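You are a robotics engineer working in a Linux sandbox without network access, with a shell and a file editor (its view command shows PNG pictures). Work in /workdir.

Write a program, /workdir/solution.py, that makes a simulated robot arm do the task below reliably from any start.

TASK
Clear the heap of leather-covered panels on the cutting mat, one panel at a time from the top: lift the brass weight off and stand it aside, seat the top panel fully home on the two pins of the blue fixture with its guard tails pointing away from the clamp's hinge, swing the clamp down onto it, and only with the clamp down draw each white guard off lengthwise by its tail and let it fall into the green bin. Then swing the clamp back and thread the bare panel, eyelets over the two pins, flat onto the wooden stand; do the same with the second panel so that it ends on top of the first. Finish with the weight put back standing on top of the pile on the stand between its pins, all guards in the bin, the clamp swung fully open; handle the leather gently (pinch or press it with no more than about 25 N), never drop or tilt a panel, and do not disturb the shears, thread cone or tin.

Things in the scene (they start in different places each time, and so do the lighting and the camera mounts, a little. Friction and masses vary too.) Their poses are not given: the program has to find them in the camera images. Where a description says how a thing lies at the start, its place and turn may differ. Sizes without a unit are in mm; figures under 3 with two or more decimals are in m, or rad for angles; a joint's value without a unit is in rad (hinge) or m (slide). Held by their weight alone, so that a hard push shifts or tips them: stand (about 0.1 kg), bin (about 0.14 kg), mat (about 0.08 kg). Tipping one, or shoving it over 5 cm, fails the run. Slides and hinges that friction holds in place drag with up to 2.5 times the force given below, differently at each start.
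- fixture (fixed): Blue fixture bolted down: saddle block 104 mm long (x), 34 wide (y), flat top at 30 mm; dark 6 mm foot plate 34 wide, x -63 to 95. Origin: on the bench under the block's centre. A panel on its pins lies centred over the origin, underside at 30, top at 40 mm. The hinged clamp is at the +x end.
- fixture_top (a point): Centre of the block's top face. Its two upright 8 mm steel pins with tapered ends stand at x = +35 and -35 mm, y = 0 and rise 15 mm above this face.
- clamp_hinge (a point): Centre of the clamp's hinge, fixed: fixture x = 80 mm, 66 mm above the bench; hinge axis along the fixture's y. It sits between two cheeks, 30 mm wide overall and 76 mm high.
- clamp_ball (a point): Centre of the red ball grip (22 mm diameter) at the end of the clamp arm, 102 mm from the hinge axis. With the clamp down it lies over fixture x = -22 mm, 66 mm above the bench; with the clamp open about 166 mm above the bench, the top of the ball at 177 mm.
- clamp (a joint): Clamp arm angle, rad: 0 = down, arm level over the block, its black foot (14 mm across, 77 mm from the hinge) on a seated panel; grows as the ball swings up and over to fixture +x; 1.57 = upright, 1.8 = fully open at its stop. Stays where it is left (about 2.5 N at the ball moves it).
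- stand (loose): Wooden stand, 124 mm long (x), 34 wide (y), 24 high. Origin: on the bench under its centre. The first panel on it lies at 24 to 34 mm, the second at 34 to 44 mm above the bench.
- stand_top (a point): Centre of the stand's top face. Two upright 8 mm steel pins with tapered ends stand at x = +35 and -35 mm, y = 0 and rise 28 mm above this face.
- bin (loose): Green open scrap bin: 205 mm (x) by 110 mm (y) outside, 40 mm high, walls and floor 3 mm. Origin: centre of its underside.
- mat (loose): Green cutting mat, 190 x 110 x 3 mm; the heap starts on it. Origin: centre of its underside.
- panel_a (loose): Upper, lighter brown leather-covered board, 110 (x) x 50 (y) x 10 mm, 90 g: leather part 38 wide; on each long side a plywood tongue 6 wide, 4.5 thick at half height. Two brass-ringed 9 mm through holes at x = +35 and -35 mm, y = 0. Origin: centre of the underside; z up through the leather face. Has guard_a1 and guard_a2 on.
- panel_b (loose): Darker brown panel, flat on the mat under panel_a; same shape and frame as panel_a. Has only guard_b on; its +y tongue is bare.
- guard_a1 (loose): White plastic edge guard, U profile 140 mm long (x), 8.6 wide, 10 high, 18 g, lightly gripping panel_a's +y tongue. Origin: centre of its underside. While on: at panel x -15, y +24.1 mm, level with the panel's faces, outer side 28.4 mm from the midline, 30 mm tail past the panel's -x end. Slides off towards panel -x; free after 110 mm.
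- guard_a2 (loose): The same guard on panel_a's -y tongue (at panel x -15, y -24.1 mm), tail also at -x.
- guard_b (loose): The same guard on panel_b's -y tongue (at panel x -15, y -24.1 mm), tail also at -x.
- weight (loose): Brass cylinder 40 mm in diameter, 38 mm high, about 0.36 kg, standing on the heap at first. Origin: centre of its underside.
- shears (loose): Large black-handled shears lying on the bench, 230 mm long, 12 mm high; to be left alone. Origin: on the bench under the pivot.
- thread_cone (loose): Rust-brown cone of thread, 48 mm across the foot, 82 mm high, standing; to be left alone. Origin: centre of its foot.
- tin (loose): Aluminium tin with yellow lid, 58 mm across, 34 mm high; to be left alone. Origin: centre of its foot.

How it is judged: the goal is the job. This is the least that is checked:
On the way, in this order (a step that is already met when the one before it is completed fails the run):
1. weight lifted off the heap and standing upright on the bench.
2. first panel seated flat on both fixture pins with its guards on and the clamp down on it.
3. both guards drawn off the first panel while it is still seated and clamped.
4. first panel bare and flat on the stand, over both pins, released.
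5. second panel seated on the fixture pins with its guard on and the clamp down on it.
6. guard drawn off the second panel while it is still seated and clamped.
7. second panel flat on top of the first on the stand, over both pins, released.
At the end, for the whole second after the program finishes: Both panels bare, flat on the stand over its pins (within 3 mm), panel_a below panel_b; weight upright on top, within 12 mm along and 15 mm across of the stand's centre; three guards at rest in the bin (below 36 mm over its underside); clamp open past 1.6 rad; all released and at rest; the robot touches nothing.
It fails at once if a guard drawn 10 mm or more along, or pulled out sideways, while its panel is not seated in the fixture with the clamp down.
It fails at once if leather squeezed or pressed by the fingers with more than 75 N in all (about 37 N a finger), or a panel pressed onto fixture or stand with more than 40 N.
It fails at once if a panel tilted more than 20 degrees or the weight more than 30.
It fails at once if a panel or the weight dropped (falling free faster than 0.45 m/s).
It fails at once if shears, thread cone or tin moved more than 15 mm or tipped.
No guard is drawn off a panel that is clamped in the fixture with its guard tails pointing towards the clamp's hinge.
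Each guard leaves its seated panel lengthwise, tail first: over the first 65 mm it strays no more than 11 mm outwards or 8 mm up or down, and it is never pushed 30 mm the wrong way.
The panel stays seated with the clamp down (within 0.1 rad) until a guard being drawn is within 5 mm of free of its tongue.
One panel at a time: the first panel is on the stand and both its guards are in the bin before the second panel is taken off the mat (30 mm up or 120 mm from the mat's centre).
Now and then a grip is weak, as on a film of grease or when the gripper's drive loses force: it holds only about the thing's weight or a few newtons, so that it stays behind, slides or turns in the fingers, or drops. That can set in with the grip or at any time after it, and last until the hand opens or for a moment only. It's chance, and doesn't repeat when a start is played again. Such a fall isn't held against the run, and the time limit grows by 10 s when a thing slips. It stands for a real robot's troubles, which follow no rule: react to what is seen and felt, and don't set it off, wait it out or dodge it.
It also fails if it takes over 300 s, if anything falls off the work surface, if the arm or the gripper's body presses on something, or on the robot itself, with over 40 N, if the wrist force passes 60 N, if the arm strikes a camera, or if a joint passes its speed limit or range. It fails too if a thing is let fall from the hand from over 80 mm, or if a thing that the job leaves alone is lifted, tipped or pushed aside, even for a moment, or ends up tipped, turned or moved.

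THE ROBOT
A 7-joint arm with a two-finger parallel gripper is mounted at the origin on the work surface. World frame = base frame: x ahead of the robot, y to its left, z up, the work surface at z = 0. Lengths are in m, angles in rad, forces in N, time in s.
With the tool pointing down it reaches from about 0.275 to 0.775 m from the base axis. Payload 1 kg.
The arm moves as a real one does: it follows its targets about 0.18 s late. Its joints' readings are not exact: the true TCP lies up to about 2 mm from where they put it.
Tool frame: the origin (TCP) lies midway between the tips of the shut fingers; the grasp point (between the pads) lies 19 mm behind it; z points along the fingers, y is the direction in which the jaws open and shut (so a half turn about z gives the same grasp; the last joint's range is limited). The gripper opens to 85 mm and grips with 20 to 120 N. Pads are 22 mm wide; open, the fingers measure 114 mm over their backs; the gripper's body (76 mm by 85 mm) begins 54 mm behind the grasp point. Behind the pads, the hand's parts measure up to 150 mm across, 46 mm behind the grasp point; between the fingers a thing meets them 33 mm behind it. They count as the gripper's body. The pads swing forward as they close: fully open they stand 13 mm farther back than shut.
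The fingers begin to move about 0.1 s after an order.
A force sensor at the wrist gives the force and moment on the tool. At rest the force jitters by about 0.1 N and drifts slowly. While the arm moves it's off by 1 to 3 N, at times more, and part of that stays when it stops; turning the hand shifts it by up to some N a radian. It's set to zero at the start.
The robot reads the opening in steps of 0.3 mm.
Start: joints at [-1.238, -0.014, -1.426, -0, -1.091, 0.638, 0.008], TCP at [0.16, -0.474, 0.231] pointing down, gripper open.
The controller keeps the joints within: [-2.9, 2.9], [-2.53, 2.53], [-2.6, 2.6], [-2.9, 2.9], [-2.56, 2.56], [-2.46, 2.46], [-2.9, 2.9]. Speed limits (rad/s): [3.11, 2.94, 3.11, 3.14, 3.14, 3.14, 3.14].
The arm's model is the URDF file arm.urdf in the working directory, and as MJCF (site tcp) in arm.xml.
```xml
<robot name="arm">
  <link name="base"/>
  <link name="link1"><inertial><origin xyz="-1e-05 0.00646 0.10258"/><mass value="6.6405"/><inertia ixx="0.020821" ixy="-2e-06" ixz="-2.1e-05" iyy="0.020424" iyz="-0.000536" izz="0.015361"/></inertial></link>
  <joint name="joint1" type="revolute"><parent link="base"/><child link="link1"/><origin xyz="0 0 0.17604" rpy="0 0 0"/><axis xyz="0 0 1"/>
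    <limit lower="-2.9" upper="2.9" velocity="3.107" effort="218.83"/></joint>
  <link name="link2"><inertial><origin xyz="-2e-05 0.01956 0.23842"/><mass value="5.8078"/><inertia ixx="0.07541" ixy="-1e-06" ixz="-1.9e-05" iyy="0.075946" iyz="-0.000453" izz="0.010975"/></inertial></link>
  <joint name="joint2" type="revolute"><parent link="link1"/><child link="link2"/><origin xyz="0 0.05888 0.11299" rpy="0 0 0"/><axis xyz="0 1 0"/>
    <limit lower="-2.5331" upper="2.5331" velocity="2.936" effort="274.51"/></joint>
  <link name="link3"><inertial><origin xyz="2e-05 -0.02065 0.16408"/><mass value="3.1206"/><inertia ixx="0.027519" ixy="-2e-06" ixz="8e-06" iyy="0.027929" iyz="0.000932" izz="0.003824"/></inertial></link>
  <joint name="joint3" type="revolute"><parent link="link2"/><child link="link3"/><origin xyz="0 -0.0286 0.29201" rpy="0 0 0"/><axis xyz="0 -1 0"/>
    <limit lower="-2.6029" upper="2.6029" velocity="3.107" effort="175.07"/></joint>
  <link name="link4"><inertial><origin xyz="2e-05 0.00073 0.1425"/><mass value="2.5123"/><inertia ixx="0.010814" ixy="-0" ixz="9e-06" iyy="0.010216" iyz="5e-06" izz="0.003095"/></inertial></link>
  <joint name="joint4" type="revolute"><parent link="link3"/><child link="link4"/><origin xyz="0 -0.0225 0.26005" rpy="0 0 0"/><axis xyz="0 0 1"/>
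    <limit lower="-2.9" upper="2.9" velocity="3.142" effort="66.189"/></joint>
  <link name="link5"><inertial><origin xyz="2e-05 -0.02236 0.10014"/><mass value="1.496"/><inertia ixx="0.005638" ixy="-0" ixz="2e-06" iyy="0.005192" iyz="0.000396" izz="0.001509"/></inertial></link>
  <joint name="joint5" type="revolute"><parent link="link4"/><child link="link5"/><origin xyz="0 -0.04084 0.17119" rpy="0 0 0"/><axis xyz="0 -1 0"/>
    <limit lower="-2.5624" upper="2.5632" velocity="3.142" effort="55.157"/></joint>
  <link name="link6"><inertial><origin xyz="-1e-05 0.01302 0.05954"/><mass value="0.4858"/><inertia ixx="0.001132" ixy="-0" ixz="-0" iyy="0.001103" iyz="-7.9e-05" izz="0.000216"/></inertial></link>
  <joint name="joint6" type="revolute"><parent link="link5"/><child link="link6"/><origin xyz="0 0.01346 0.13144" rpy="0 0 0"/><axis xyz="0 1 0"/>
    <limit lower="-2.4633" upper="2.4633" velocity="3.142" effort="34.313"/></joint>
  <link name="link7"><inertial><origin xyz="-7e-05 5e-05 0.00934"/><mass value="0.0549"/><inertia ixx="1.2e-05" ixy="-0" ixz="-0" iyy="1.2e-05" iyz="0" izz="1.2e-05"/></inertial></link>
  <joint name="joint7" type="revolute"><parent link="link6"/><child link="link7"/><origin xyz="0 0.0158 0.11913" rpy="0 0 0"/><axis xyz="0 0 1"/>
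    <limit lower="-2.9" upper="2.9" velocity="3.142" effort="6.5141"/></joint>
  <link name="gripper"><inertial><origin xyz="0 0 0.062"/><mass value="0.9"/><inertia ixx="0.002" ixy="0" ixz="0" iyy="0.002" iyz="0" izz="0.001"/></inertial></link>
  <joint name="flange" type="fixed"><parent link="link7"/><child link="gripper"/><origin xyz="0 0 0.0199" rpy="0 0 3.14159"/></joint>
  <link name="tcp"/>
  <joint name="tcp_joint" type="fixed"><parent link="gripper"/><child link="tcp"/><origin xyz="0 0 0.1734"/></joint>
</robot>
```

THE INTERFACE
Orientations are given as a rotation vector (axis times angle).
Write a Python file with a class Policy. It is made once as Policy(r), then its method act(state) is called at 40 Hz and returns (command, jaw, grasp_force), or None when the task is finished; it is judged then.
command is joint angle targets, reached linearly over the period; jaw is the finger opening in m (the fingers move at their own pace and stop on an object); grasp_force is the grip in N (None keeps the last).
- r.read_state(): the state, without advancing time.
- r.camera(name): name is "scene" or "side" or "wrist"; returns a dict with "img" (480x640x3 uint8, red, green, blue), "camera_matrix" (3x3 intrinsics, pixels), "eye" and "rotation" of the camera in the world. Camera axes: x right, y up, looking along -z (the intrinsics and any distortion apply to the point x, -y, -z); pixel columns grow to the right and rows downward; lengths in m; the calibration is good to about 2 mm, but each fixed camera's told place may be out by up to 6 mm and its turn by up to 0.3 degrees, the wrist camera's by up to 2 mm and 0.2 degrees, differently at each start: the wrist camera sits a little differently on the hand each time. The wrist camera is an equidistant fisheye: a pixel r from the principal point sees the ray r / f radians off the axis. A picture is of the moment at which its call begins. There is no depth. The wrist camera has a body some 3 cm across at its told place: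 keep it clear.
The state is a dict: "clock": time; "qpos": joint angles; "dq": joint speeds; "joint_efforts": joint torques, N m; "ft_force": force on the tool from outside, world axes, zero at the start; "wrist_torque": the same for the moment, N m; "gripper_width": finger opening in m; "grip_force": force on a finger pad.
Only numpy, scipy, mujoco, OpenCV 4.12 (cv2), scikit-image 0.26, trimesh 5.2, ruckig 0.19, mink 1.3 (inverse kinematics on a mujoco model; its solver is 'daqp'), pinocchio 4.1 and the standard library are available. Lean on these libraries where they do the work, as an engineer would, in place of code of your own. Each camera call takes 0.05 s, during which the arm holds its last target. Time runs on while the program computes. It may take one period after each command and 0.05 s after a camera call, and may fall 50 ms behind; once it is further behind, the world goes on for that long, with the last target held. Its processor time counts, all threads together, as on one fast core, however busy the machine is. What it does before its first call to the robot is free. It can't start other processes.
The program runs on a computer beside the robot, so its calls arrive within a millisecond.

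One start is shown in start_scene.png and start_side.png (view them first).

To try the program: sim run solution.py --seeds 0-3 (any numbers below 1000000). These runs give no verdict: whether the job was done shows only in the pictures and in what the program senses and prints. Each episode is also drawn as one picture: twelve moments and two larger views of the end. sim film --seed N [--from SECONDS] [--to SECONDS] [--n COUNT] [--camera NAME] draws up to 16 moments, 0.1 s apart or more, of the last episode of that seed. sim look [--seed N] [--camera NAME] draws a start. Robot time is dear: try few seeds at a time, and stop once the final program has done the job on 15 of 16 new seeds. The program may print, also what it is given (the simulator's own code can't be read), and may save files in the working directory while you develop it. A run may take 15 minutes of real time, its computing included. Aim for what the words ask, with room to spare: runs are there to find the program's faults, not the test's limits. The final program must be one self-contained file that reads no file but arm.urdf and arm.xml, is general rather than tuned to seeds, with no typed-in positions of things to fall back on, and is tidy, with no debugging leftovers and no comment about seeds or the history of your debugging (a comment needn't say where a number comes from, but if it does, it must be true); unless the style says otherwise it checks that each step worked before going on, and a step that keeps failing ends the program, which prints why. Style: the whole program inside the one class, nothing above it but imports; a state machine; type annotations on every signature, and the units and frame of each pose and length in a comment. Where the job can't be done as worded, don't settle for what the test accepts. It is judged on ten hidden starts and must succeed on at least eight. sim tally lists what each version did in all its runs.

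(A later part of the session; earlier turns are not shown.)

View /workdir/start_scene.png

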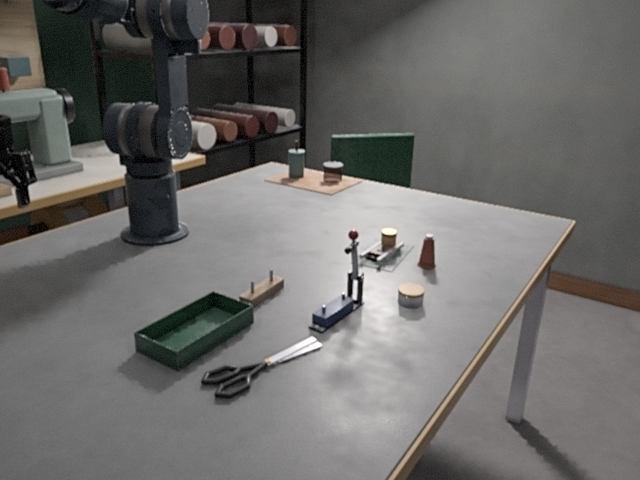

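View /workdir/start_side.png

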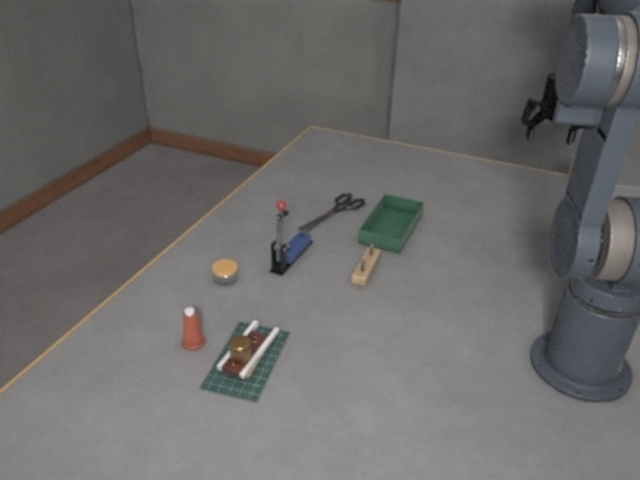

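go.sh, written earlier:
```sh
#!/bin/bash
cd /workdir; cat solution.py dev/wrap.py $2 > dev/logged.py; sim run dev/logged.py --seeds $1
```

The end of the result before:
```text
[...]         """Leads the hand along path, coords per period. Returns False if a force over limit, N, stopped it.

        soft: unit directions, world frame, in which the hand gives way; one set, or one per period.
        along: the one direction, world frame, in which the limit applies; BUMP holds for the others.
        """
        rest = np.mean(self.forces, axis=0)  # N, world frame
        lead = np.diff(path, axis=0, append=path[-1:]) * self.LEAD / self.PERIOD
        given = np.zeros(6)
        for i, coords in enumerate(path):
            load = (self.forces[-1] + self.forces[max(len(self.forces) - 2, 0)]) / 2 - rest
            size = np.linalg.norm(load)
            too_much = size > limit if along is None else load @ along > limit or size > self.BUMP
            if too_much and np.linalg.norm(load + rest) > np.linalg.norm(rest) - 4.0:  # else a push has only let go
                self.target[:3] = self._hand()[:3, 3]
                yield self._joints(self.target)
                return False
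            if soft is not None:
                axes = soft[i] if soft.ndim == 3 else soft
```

```bash
cd /workdir && sed -n 1200,1300p solution.py; awk 'length>120{print FILENAME": "FNR": "length}' solution.py; python - <<'E'
import re
s=open('/workdir/solution.py').read()
names=set(re.findall(r'\b[A-Z][A-Z_]{2,}\b',s))
for n in names:
    if len(re.findall(r'\b'+n+r'\b',s))<2: print('once',n)
for m in re.findall(r'def (\w+)',s):
    if len(re.findall(r'\b'+m+r'\b',s))<2: print('def once',m)
E
python -m pyflakes solution.py 2>&1 | head; sim tally; nproc
```

```text
                axes = soft[i] if soft.ndim == 3 else soft
                side = axes @ load
                given[:3] += (side - np.clip(side, -self.YIELD_BAND, self.YIELD_BAND)) @ axes * self.YIELD_RATE * self.PERIOD
            self.target = coords + given
            yield self._joints(self.target + lead[i])
            self._check_grip()
        return True

    def _wait(self, duration: float) -> Steps:
        """Holds the target for duration, s."""
        for _ in range(round(duration / self.PERIOD)):
            yield self._joints(self.target)
            self._check_grip()

    def _await_jaws(self) -> Steps:
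        """Waits, for a second at most, until empty jaws have the opening ordered."""
        for _ in range(40):
            if self.held_width is not None or abs(self.sensed["gripper_width"] - self.jaw) < 0.002:
                return
            yield self._joints(self.target)

    def _check_grip(self) -> None:
        """Raises a setback when the jaws close on where the held thing was, or their force fails."""
        if self.held_width is None:
            return
        if self.sensed["gripper_width"] < self.held_width - 0.003:
            self.held_width, self.jaw = None, self.held_width
            raise self.Setback("the grip was lost")
        if self.sensed["grip_force"] < self.WEAK * self.grip and not self.carry_on:
            raise self.Setback("the grip has gone weak")

    def _joints(self, coords: np.ndarray) -> np.ndarray:
        """Joint angles, rad, that put the hand at coords."""
        self.reach_task.set_target(mink.SE3.from_matrix(self._pose(*coords) @ np.linalg.inv(self.hand_in_tcp)))
        for _ in range(2):
            change = mink.solve_ik(self.commanded, [self.reach_task, self.posture_task], 1.0, "daqp",
                                   damping=1e-6, limits=self.joint_limits)
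            self.commanded.integrate_inplace(change, 1.0)
        return self.commanded.q

    def _hand(self) -> np.ndarray:
        """Pose of the hand as the joints read."""
        self.measured.update(np.array(self.sensed["qpos"]))
        return self.measured.get_transform_frame_to_world("tcp", "site").as_matrix() @ self.hand_in_tcp

    def _within_wrist_range(self, coords: np.ndarray) -> np.ndarray:
        """The hand's coords with the yaw unwrapped, and if need be cut, to what the last joint allows."""
        neutral = np.arctan2(coords[1], coords[0]) + np.pi  # rad, the yaw with the last joint at zero
        turn = np.clip((coords[3] - neutral + np.pi) % (2 * np.pi) - np.pi, -self.WRIST_RANGE, self.WRIST_RANGE)
        return np.r_[coords[:3], neutral + turn, coords[4:]]

    # ------------------------------------------------------------------ geometry

    def _ball(self, angle: float) -> np.ndarray:
        """Centre of the ball, m, fixture frame, at the clamp angle, rad."""
        return self.HINGE + self.CLAMP_ARM * np.array((-np.cos(angle), 0, np.sin(angle)))

    def _gap_to_bin(self, pose: np.ndarray, half_x: float, half_y: float) -> float:
        """Distance, m, seen from above, from the bin's walls to a rectangle of those half sizes, m, at pose."""
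        local = self._grid(np.linalg.inv(self.bin) @ pose, (half_x, half_y), 0.002)[..., :2]  # m, bin frame
        return float(np.abs(np.max(np.abs(local) - self.BIN_HALF, axis=-1)).min())

    def _is_home(self, panel: np.ndarray, seat: np.ndarray) -> bool:
        """Whether both eyelets of the panel at that pose are down on the pins of the pose seat."""
        eyelets = np.array([(-self.PIN_X, 0, 0), (self.PIN_X, 0, 0)])  # m, panel frame
        return bool(np.all(np.abs(self._apply(panel, eyelets) - self._apply(seat, eyelets)) < (0.0025, 0.0025, 0.0035)))

    def _nearer_end(self, pose: np.ndarray, yaw: float) -> np.ndarray:
        """The pose or its half turn about z, whichever heads nearer to yaw, rad, world frame."""
        return pose if pose[:2, 0] @ (np.cos(yaw), np.sin(yaw)) >= 0 else pose @ self._pose(yaw=np.pi)

    def _grid(self, pose: np.ndarray, half: Sequence[float], cell: float) -> np.ndarray:
        """Points, m, world frame, cell, m, apart, on the x-y plane of pose out to the half sizes half, m."""
        x, y = np.meshgrid(*(np.arange(-round(h / cell), round(h / cell) + 1) * cell for h in half), indexing="ij")
        return self._apply(pose, np.stack([x, y, np.zeros_like(x)], axis=-1))

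    @staticmethod
    def _distance(a: np.ndarray, b: np.ndarray) -> float:
        """Distance, m, between two poses as seen from above."""
        return float(np.linalg.norm(a[:2, 3] - b[:2, 3]))

    @staticmethod
    def _apply(pose: np.ndarray, points: np.ndarray) -> np.ndarray:
        """Points, m, taken from the pose's own frame into the frame it is given in."""
        return points @ pose[:3, :3].T + pose[:3, 3]

    @staticmethod
    def _pose(x: float = 0.0, y: float = 0.0, z: float = 0.0,
              yaw: float = 0.0, pitch: float = 0.0, roll: float = 0.0) -> np.ndarray:
        """The pose with these coords, m and rad, in the same frame."""
        pose = np.eye(4)
        pose[:3, :3], pose[:3, 3] = pinocchio.rpy.rpyToMatrix(float(roll), float(pitch), float(yaw)), (x, y, z)
        return pose

    @staticmethod
    def _coords(pose: np.ndarray) -> np.ndarray:
        """The coords, m and rad, of the pose, in the same frame."""
        return np.concatenate([pose[:3, 3], pinocchio.rpy.matrixToRpy(pose[:3, :3].copy())[::-1]])
solution.py: 348: 124
solution.py: 357: 129
solution.py: 491: 125
solution.py: 639: 128
solution.py: 649: 128
solution.py: 692: 134
solution.py: 822: 123
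solution.py: 838: 127
solution.py: 866: 128
solution.py: 885: 121
solution.py: 941: 121
solution.py: 959: 122
solution.py: 1017: 121
solution.py: 1050: 121
solution.py: 1098: 126
solution.py: 1116: 123
solution.py: 1119: 129
solution.py: 1121: 127
solution.py: 1182: 121
solution.py: 1202: 125
once CHAIN_APPROX_NONE
once MORPH_OPEN
once RETR_EXTERNAL
once TCP
once MORPH_TOPHAT
once MORPH_GRADIENT
once RGB
once MORPH_ELLIPSE
def once __init__
def once act
versions 1-1: 1 runs
version 2, dev/probe2.py: 4 runs, on seeds 5-8; peak wrist force 9 N, highest fall 0 mm, largest shift of a thing to be left alone 0 mm
version 3, dev/logged.py: 1 runs, on seeds 7; peak wrist force 19 N, highest fall 0 mm, largest shift of a thing to be left alone 0 mm
version 4, dev/idle.py: 1 runs, on seeds 7; peak wrist force 0 N, highest fall 0 mm, largest shift of a thing to be left alone 0 mm
version 5, dev/logged.py: 2 runs, on seeds 7-8; peak wrist force 27 N, highest fall 12 mm, largest shift of a thing to be left alone 0 mm
version 6, dev/logged.py: 4 runs, on seeds 2,4,8,12; peak wrist force 67 N, highest fall 9 mm, largest shift of a thing to be left alone 0 mm
version 7, dev/logged.py: 4 runs, on seeds 2,8,20-21; peak wrist force 24 N, highest fall 12 mm, largest shift of a thing to be left alone 0 mm
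version 8, dev/inj_22.py: 1 runs, on seeds 22; peak wrist force 28 N, highest fall 44 mm, largest shift of a thing to be left alone 0 mm
version 9, dev/inj_25.py: 1 runs, on seeds 25; peak wrist force 39 N, highest fall 49 mm, largest shift of a thing to be left alone 0 mm
version 10, dev/inj_24.py: 1 runs, on seeds 24; peak wrist force 25 N, highest fall 14 mm, largest shift of a thing to be left alone 0 mm
version 11, dev/inj_23.py: 1 runs, on seeds 23; peak wrist force 20 N, highest fall 30 mm, largest shift of a thing to be left alone 0 mm
version 12, dev/inj_145.py: 3 runs, on seeds 22,118,145; peak wrist force 27 N, highest fall 11 mm, largest shift of a thing to be left alone 0 mm
version 13, dev/inj_156.py: 1 runs, on seeds 156; peak wrist force 23 N, highest fall 56 mm, largest shift of a thing to be left alone 0 mm
The program as it stands hasn't run.
4
```

```bash
cd /workdir && ls -t dev | head -40; ls -t data | head -14; cat dev/go.sh; cat dev/logged.py | head -80; grep -l "in the way" data/*/log.txt | xargs grep -H "in the way\|^seed\|bin" | head -40
```

```text
t11.py
inj_156.out
inj_145.out
inj_118.out
inj_22.out
inj_22.py
inj_118.py
inj_145.py
inj_156.py
t10.py
lay.py
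t9.py
inj_23.out
inj_24.out
inj_25.out
inj_24.py
inj_23.py
inj_25.py
inj.sh
fault.py
t8.py
plot.py
logged.py
t7.py
lg.sh
t6.py
t5.py
t4.py
ed.py
t3.py
t2.py
off.py
idle.py
tr.py
go.sh
wrap.py
t1.py
vis.py
probe2.py
lag.py
r224688567_20893
r224688574_20895
r224688644_20891
r224688663_20901
r223475623_3688
r223475611_3684
r223475611_3682
r223475608_3678
r222800264_26037
r222800174_26034
r222800391_26042
r222800174_26032
r222131662_15622
r222131339_15618
#!/bin/bash
cd /workdir; cat solution.py dev/wrap.py $2 > dev/logged.py; sim run dev/logged.py --seeds $1
from __future__ import annotations

import itertools
from collections import Counter, deque
from enum import Enum, auto
from typing import Any, Callable, Generator, NamedTuple, Sequence

import cv2
import mink
import mujoco
import numpy as np
import pinocchio
import ruckig
from scipy import ndimage
from scipy.optimize import least_squares
from scipy.spatial.transform import Rotation
from skimage.feature import peak_local_max


class Policy:
    """Takes the panels off the heap, strips their guards in the fixture and piles them on the stand.

    A state machine. Each state looks first and hands over to the next only when it sees its own
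    work done; otherwise it acts and is entered again, which is also how it recovers from a slip.

    Units: m, rad, N and s throughout; px where pictures are indexed.
    A pose is a 4x4 matrix, in the world frame unless said otherwise; things have the frames of the
    task description. Coords are a pose as (x, y, z, yaw, pitch, roll), Euler angles ZYX.
    Hand frame: origin between the shut fingertips, z up the fingers, y along the jaws' travel,
    x away from the wrist camera. Holding a panel, it is parallel to the panel's frame.
    """

    Steps = Generator[np.ndarray, None, Any]  # yields joint targets, rad, one per period

    class State(Enum):
        SURVEY = auto()
        CALIBRATE = auto()
        OPEN_CLAMP = auto()
        MEASURE_FIXTURE = auto()
        WEIGHT_ASIDE = auto()
        PANEL_TO_FIXTURE = auto()
        CLOSE_CLAMP = auto()
        DRAW_GUARD = auto()
        GUARD_TO_BIN = auto()
        PANEL_TO_STAND = auto()
        WEIGHT_ON_PILE = auto()
        DONE = auto()

    class Setback(Exception):
        """A step went wrong; its state is entered again."""

    class View(NamedTuple):
        image: np.ndarray  # RGB, scaled so that the bench is BENCH_GREY
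        intrinsics: np.ndarray  # 3x3, px
        camera: np.ndarray  # pose; x right, y down, z along the line of sight
        hand: np.ndarray  # pose of the hand when the picture was taken

    # Robot
    PERIOD = 0.025  # s
    LEAD = 0.07  # s by which targets are sent early, against the arm's lag
    TRAVEL, CAREFUL, FEEL, CREEP = 0.45, 0.10, 0.014, 0.005  # m/s
    TURN_RADIUS = 0.22  # m of travel that one rad of turning is timed as
    WRIST_RANGE = 2.8  # rad either way that the last joint may use
    REACH = (0.29, 0.76)  # m from the base axis
    BUMP = 18.0  # N of unexpected force that stop a move
    YIELD_RATE, YIELD_BAND = 0.0003, 1.5  # m/s per N of side load, beyond this many N
    OPEN = 0.085  # m, widest jaw opening
    GENTLE, FIRM = 20.0, 30.0  # N of grip: on panels and the ball; on the weight and guards
    CAMERA_BACK = 0.072  # m, wrist camera along hand -x
    FINGER_ROW = 295  # px; the open fingers are below this row of the wrist picture
    # Boxes as (low corner, high corner), m, hand frame
    HAND_BOXES = (((-0.02, -0.06, 0.0), (0.02, 0.06, 0.06)),
                  ((-0.043, -0.076, 0.05), (0.043, 0.076, 0.4)),
                  ((-0.09, -0.03, 0.12), (-0.04, 0.03, 0.4)))
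    PANEL_BOX = ((-0.085, -0.03, -0.005), (0.06, 0.03, 0.01))
    GUARD_BOX = ((-0.015, -0.006, -0.005), (0.15, 0.006, 0.015))
    WEIGHT_BOX = ((-0.02, -0.02, -0.015), (0.02, 0.02, 0.03))
    # Heights above the bench, m
    CARRY = 0.068  # underside of a load; clears the bin and the stand's pins
    HOVER = 0.10  # empty fingertips; clears everything but the clamp
```

```bash
cd /workdir && cat dev/lay.py dev/t10.py dev/t11.py dev/off.py dev/wrap.py dev/ed.py; for s in 22 118 145; do echo == $s; head -30 dev/inj_$s.out | cut -c1-220; done; ls data/r224688567_20893 | head -5
```

```text
from off import *
K=np.array([[594.5,0,322],[0,594.5,245.7],[0,0,1]]); eye=np.array([.145,.973,.788]); Rc=R.from_rotvec([0.26194231,-1.32243675,-2.41483304]).as_matrix()*[1,-1,-1]
P=Policy(None); pts=P._grid(P._pose(.52,0,.028),(.32,.55),.004); P.map_points=pts
l=(pts-eye)@Rc; uv=(l[...,:2]/l[...,2:]*594.5+K[:2,2]).astype('f4'); ims=[]
for s in range(100,180):
    im=cv2.imread(f'looks/{s}.png')[...,::-1].astype('f4'); im*=120/np.median(im[250:,100:500].reshape(-1,3),0); M=cv2.remap(im,uv,None,1); t=P._tints(M)
    try:
        b=P._match(t[P.GREEN]>.07,P.BIN_HALF,'bin'); f=P._nearer_end(P._match(t[P.BLUE]>.12,P.FIXTURE_HALF,'f'),1.57); st=P._match((t[P.WARM]>.08)&(t[P.RED]<.13)&(M[...,0]>130),P.STAND_HALF,'s')
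    except P.Setback as e: print(s,e); continue
    o=[]
    for T,h in((b,P.BIN_HALF),(st,P.STAND_HALF)):
        q=P._apply(np.linalg.inv(f),P._grid(T,h,.002)).reshape(-1,3); m=(q[:,0]<-.05)&(q[:,0]>-.225)
        lane=m&(np.abs(q[:,1])<.042); o.append((round(q[lane,0].max()*1e3) if lane.any() else None, round(np.abs(q[m,1]).min()*1e3) if m.any() else None))
    if any(x[1] is not None and x[1]<55 for x in o): print(s,mm(f)[[0,1,3]].round(),'bin',mm(b)[:2].round(),o[0],'stand',mm(st)[:2].round(),o[1]); ims.append(cv2.putText(cv2.resize(M[...,::-1].clip(0,255).astype('u1'),None,fx=1.7,fy=1.7),str(s),(5,20),0,.7,(0,255,255)))
while len(ims)%4: ims.append(ims[0]*0)
cv2.imwrite('m.png',np.vstack([np.hstack(ims[i:i+4]) for i in range(0,len(ims),4)]))
from off import *
import re
for d in sorted(glob.glob('data/r*'))[2:]:
    L=open(d+'/log.txt').read(); P0=Policy(None); sh=[]; f=P0._fit
    def g(*a):
        r=f(*a); sh.append(round(r[1],2)); return r
    P0._fit=g; P0._read_map([load(d,i)[1] for i in range(4)]); o=[mm(P0.bin)[[0,1,3]]]
    for n in re.findall(r'v(\d+) _fit_bin',L)[:1]:
        P,v=load(d,n); P._fit=g; P.map_points=P0.map_points; P.bin=P._fit_bin(v); o+=[mm(P.bin)[[0,1,3]],mm(P._find_loose_guard(v,P.bin))]
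    print(d[-12:],*o,sh,[round(P0._gap_to_bin(P0.fixture@P0._pose(x,y),.011,h)*1e3) for x,y,h in((0,0,.043),(-.072,.024,.019),(-.208,.024,.013))])
import glob,numpy as np
from tr import load
from scipy.ndimage import label
out={}
for d in sorted(glob.glob('data/r*'))[2:]:
    T=load(d); L,n=label(T[:,20]>0)
    for i in range(1,n+1):
        S=T[L==i]; w=S[0,20]*1e3; k='guard' if w<13 else 'ball' if w<25 else 'weight' if w<44 else 'panel'
        out.setdefault(k,[]).append(round(S[:,14].min()/(30 if k in('guard','weight') else 20),2))
for k,v in out.items(): print(k,len(v),[float(x) for x in sorted(v)[:22]],max(v))
for d in sorted(glob.glob('data/r*'))[2:]:
    T=load(d); L,n=label(T[:,20]>0)
    for i in range(1,n+1):
        S=T[L==i]; w=S[0,20]*1e3; F=30 if w<13 or 25<w<44 else 20
        if .8<S[:,14].min()/F<.97:
            j=S[:,14].argmin(); print(d,round(w),S[0,0].round(1),S[j,0].round(1),S[max(j-10,0):j+14:2,14].round(1),S[max(j-10,0):j+14:2,12].round(0))
import sys; sys.path.insert(0,'/workdir')
import numpy as np, pickle, glob, cv2, time
from solution import Policy
from scipy.spatial.transform import Rotation as R
np.set_printoptions(suppress=True,precision=2,linewidth=160)
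def mm(T):
    if T is None: return None
    c=Policy._coords(T); return np.r_[c[:3]*1e3,np.degrees(c[3:])]
def oldview(l):
    img=l['img'].astype('f4'); s=img[:280:6,::6].reshape(-1,3); img*=120/np.median(s[np.ptp(s,axis=1)<.15*s.max(1)],axis=0)
    C=np.eye(4); C[:3,:3]=R.from_rotvec(l['rotation']).as_matrix()*[1,-1,-1]; C[:3,3]=l['eye']
    H=np.eye(4); H[:3,:3]=l['R']@np.diag([-1,1,-1]); H[:3,3]=l['p']
    return Policy.View(img,l['camera_matrix'],C,H)
def load(d,n):
    im,k,K,C,H,keep,st=pickle.load(open(f'{d}/v{n}.pkl','rb')); P=Policy(None); P.__dict__.update(keep); P.stn=st
    return P,Policy.View(im.astype('f4')/k,K,C,H)
def bgr(v): return v.image[...,::-1].clip(0,255).astype('u1').copy()
def sheet(items,out='m.png',cols=3,crop=None,z=1):
    I=[]
    for d,n in items:
        P,v=load(d,n); im=bgr(v)
        if crop: im=im[crop[0]:crop[1],crop[2]:crop[3]]
        im=cv2.resize(im,None,fx=z,fy=z,interpolation=cv2.INTER_CUBIC); cv2.putText(im,f'{n} {P.stn}',(4,16),0,.55,(0,255,255),1); I.append(im)
    while len(I)%cols: I.append(I[0]*0)
    cv2.imwrite(out,np.vstack([np.hstack(I[i:i+cols]) for i in range(0,len(I),cols)]))


import pickle, os, time
_Base = Policy
def _mm(T):
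    c=_Base._coords(T); return np.array2string(np.r_[c[:3]*1e3,np.degrees(c[3:])],precision=1,suppress_small=True,max_line_width=200)
class Policy(_Base):
    def __init__(s,r):
        super().__init__(r); s.dir=f'data/r{time.time()*1e3%1e9:.0f}_{os.getpid()}'; os.makedirs(s.dir,exist_ok=True); s.n=0; s.tf=open(s.dir+'/trace.pkl','wb',buffering=0); s.lf=open(s.dir+'/log.txt','w',buffering=1); s.stn=''
        print(s.dir)
        for n in '_survey _calibrate _open_clamp _measure_fixture _weight_aside _panel_to_fixture _close_clamp _draw_guard _guard_to_bin _panel_to_stand _weight_on_pile _back_off'.split():
            setattr(s,n,s.st(n,getattr(s,n)))
        for n in '_find_weight _find_panel _held_panel _fit_stand _fit_fixture _fit_bin _find_clamp_angle _find_tail _find_loose_guard'.split():
            setattr(s,n,s.fn(n,getattr(s,n)))
    def say(s,*a): print(f"{s.sensed['clock']:6.1f}",*a,file=s.lf)
    def st(s,n,f):
        def g():
            s.stn=n; s.say('==',n); r=yield from f()
            if n=='_calibrate': s.say('shift',(s.camera_shift*1e3).round(2),'tip',round(s.hand_in_tcp[2,3]*1e3,2))
            if n=='_survey': s.say(*[k+_mm(getattr(s,k)) for k in 'fixture stand bin heap cone weight_spot'.split()])
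            if n=='_guard_to_bin': s.say('white',round(s.white_in_bin/.14/.0086,2))
            return r
        return g
    def fn(s,n,f):
        def g(*a,**k):
            r=f(*a,**k); s.say(f'  v{s.n-1}',n,_mm(r) if isinstance(r,np.ndarray) else r); return r
        return g
    def _look(s,settle=.35):
        v=yield from super()._look(settle)
        k=255/max(255,v.image.max())
        keep={a:getattr(s,a) for a in 'fixture stand bin heap cone weight panel guard pile clamp_angle panels_done guards_on guards_binned held_width'.split()}
        pickle.dump((cv2.convertScaleAbs(v.image,alpha=k),k,v.intrinsics,v.camera,v.hand,keep,s.stn),open(f'{s.dir}/v{s.n}.pkl','wb')); s.n+=1
        return v
    def _thread(s,home,h):
        r=yield from super()._thread(home,h); s.say('  thread',r,_mm(np.linalg.inv(home)@s._hand()),s.forces[-1].round(1)); return r
    def _grasp(s,*a,**k):
        yield from super()._grasp(*a,**k); s.say('  grasp',round(s.held_width*1e3,1),round(s.sensed['grip_force'],1),s.forces[-1].round(1))
    def act(s,st):
        r=super().act(st)
        pickle.dump(np.r_[st['clock'],s.target,s._hand()[:3,3],st['ft_force'],st['gripper_width'],st['grip_force'],s.jaw,st['wrist_torque'],st['qpos'][6],s.held_width or 0],s.tf)
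        return r
s=open('/workdir/solution.py').read()
def rep(a,b):
    global s
    assert s.count(a)==1,(s.count(a),a)
    s=s.replace(a,b)
def meth(name,new):
    global s
    import re
    m=re.search(r'(    @staticmethod\n)?    def '+name+r'\(.*?\n(?=\n    (def |@|# ---)|\Z)',s,re.S); assert m,name
    s=s[:m.start()]+new.lstrip('\n')+s[m.end():]
def save(): open('/workdir/solution.py','w').write(s)
== 22
seed 22: ran (159.83 s, 1.38 s of it while the program computed)
  peaks (forces smoothed over 0.04 s; joint_speed as a share of its limit): {'wrist_N': 27.43, 'joint_speed': 0.63}
  printed:
    data/r224688663_20901
    The bin is in the way: the guard's last 40 mm are eased off sideways.
    Job done after 158 s.
seed 22 drawn, picture: /workdir/pics/film_25_22.png
1 run
== 118
seed 118: ran (163.37 s, 0.9 s of it while the program computed)
  peaks (forces smoothed over 0.04 s; joint_speed as a share of its limit): {'wrist_N': 19.09, 'joint_speed': 0.65}
  printed:
    data/r224688644_20891
    58.6 s, DRAW_GUARD: the grip is weak.
    The bin is in the way: the guard's last 40 mm are eased off sideways.
    The bin is in the way: the guard's last 40 mm are eased off sideways.
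    The bin is in the way: the guard's last 40 mm are eased off sideways.
    Job done after 162 s.
seed 118 drawn, picture: /workdir/pics/film_22_118.png
1 run
== 145
seed 145: ran (168.65 s, 0.92 s of it while the program computed)
  peaks (forces smoothed over 0.04 s; joint_speed as a share of its limit): {'wrist_N': 24.89, 'joint_speed': 0.66}
  printed:
    data/r224688574_20895
    142.0 s, while putting it down: the grip was lost.
    142.0 s, PANEL_TO_STAND: the grip has gone weak.
    Job done after 167 s.
seed 145 drawn, picture: /workdir/pics/film_24_145.png
1 run
log.txt
trace.pkl
v0.pkl
v1.pkl
v10.pkl
```

```bash
cd /workdir && PYTHONPATH=dev python dev/lay.py 2>&1 | tail -30; for d in r224688663_20901 r224688644_20891; do grep -m1 "fixture\[" data/$d/log.txt; grep "_fit_bin\|pins\|_fit_fixture" data/$d/log.txt; done
```

View /workdir/m.png

```text
Traceback (most recent call last):
  File "/workdir/dev/lay.py", line 1, in <module>
    from off import *
  File "/workdir/dev/off.py", line 2, in <module>
    import numpy as np, pickle, glob, cv2, time
ModuleNotFoundError: No module named 'cv2'
   5.3 fixture[608.   -4.    0.   96.3  -0.    0. ] stand[452.   16.    0.   96.3  -0.    0. ] bin[ 540.  -256.     0.    84.2   -0.     0. ] heap[472.  260.    0.   76.2  -0.    0. ] cone[708.  256.    0.   44.1  -0.    0. ] weight_spot[376.  116.    0.   96.3  -0.    0. ]
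  16.3   v6 _fit_fixture [608.1  -5.    0.   93.7  -0.    0. ]
  25.0   v9 _fit_fixture [608.1  -4.8   0.   93.8  -0.    0. ]
  26.6   v10 _fit_bin [ 537.9 -257.5    0.    84.9   -0.     0. ]
  66.0   v19 _fit_bin [ 536.4 -261.     0.    84.6   -0.     0. ]
  75.4   v21 _fit_bin [ 536.5 -260.9    0.    84.5   -0.     0. ]
 126.0   v35 _fit_bin [ 536.5 -260.8    0.    84.5   -0.     0. ]
   5.3 fixture[592.  128.    0.   88.2  -0.    0. ] stand[ 408.  -124.     0.   100.3   -0.     0. ] bin[ 568.  -100.     0.    92.2   -0.     0. ] heap[464.  244.    0.   88.2  -0.    0. ] cone[724. 212.   0.   8.  -0.   0.] weight_spot[444.   68.    0.   88.2  -0.    0. ]
  16.5   v6 _fit_fixture [594.2 126.9   0.   83.8  -0.    0. ]
  25.1   v9 _fit_fixture [594.4 127.    0.   83.6  -0.    0. ]
  26.6   v10 _fit_bin [ 567.9 -100.8    0.    94.2   -0.     0. ]
  70.3   v20 _fit_bin [ 568.  -126.9    0.    97.    -0.     0. ]
  71.1   v21 _fit_bin [ 568.1 -126.8    0.    96.7   -0.     0. ]
  80.5   v23 _fit_bin [ 566.8 -137.3    0.    94.    -0.     0. ]
 130.7   v37 _fit_bin [ 566.6 -137.1    0.    94.    -0.     0. ]
```

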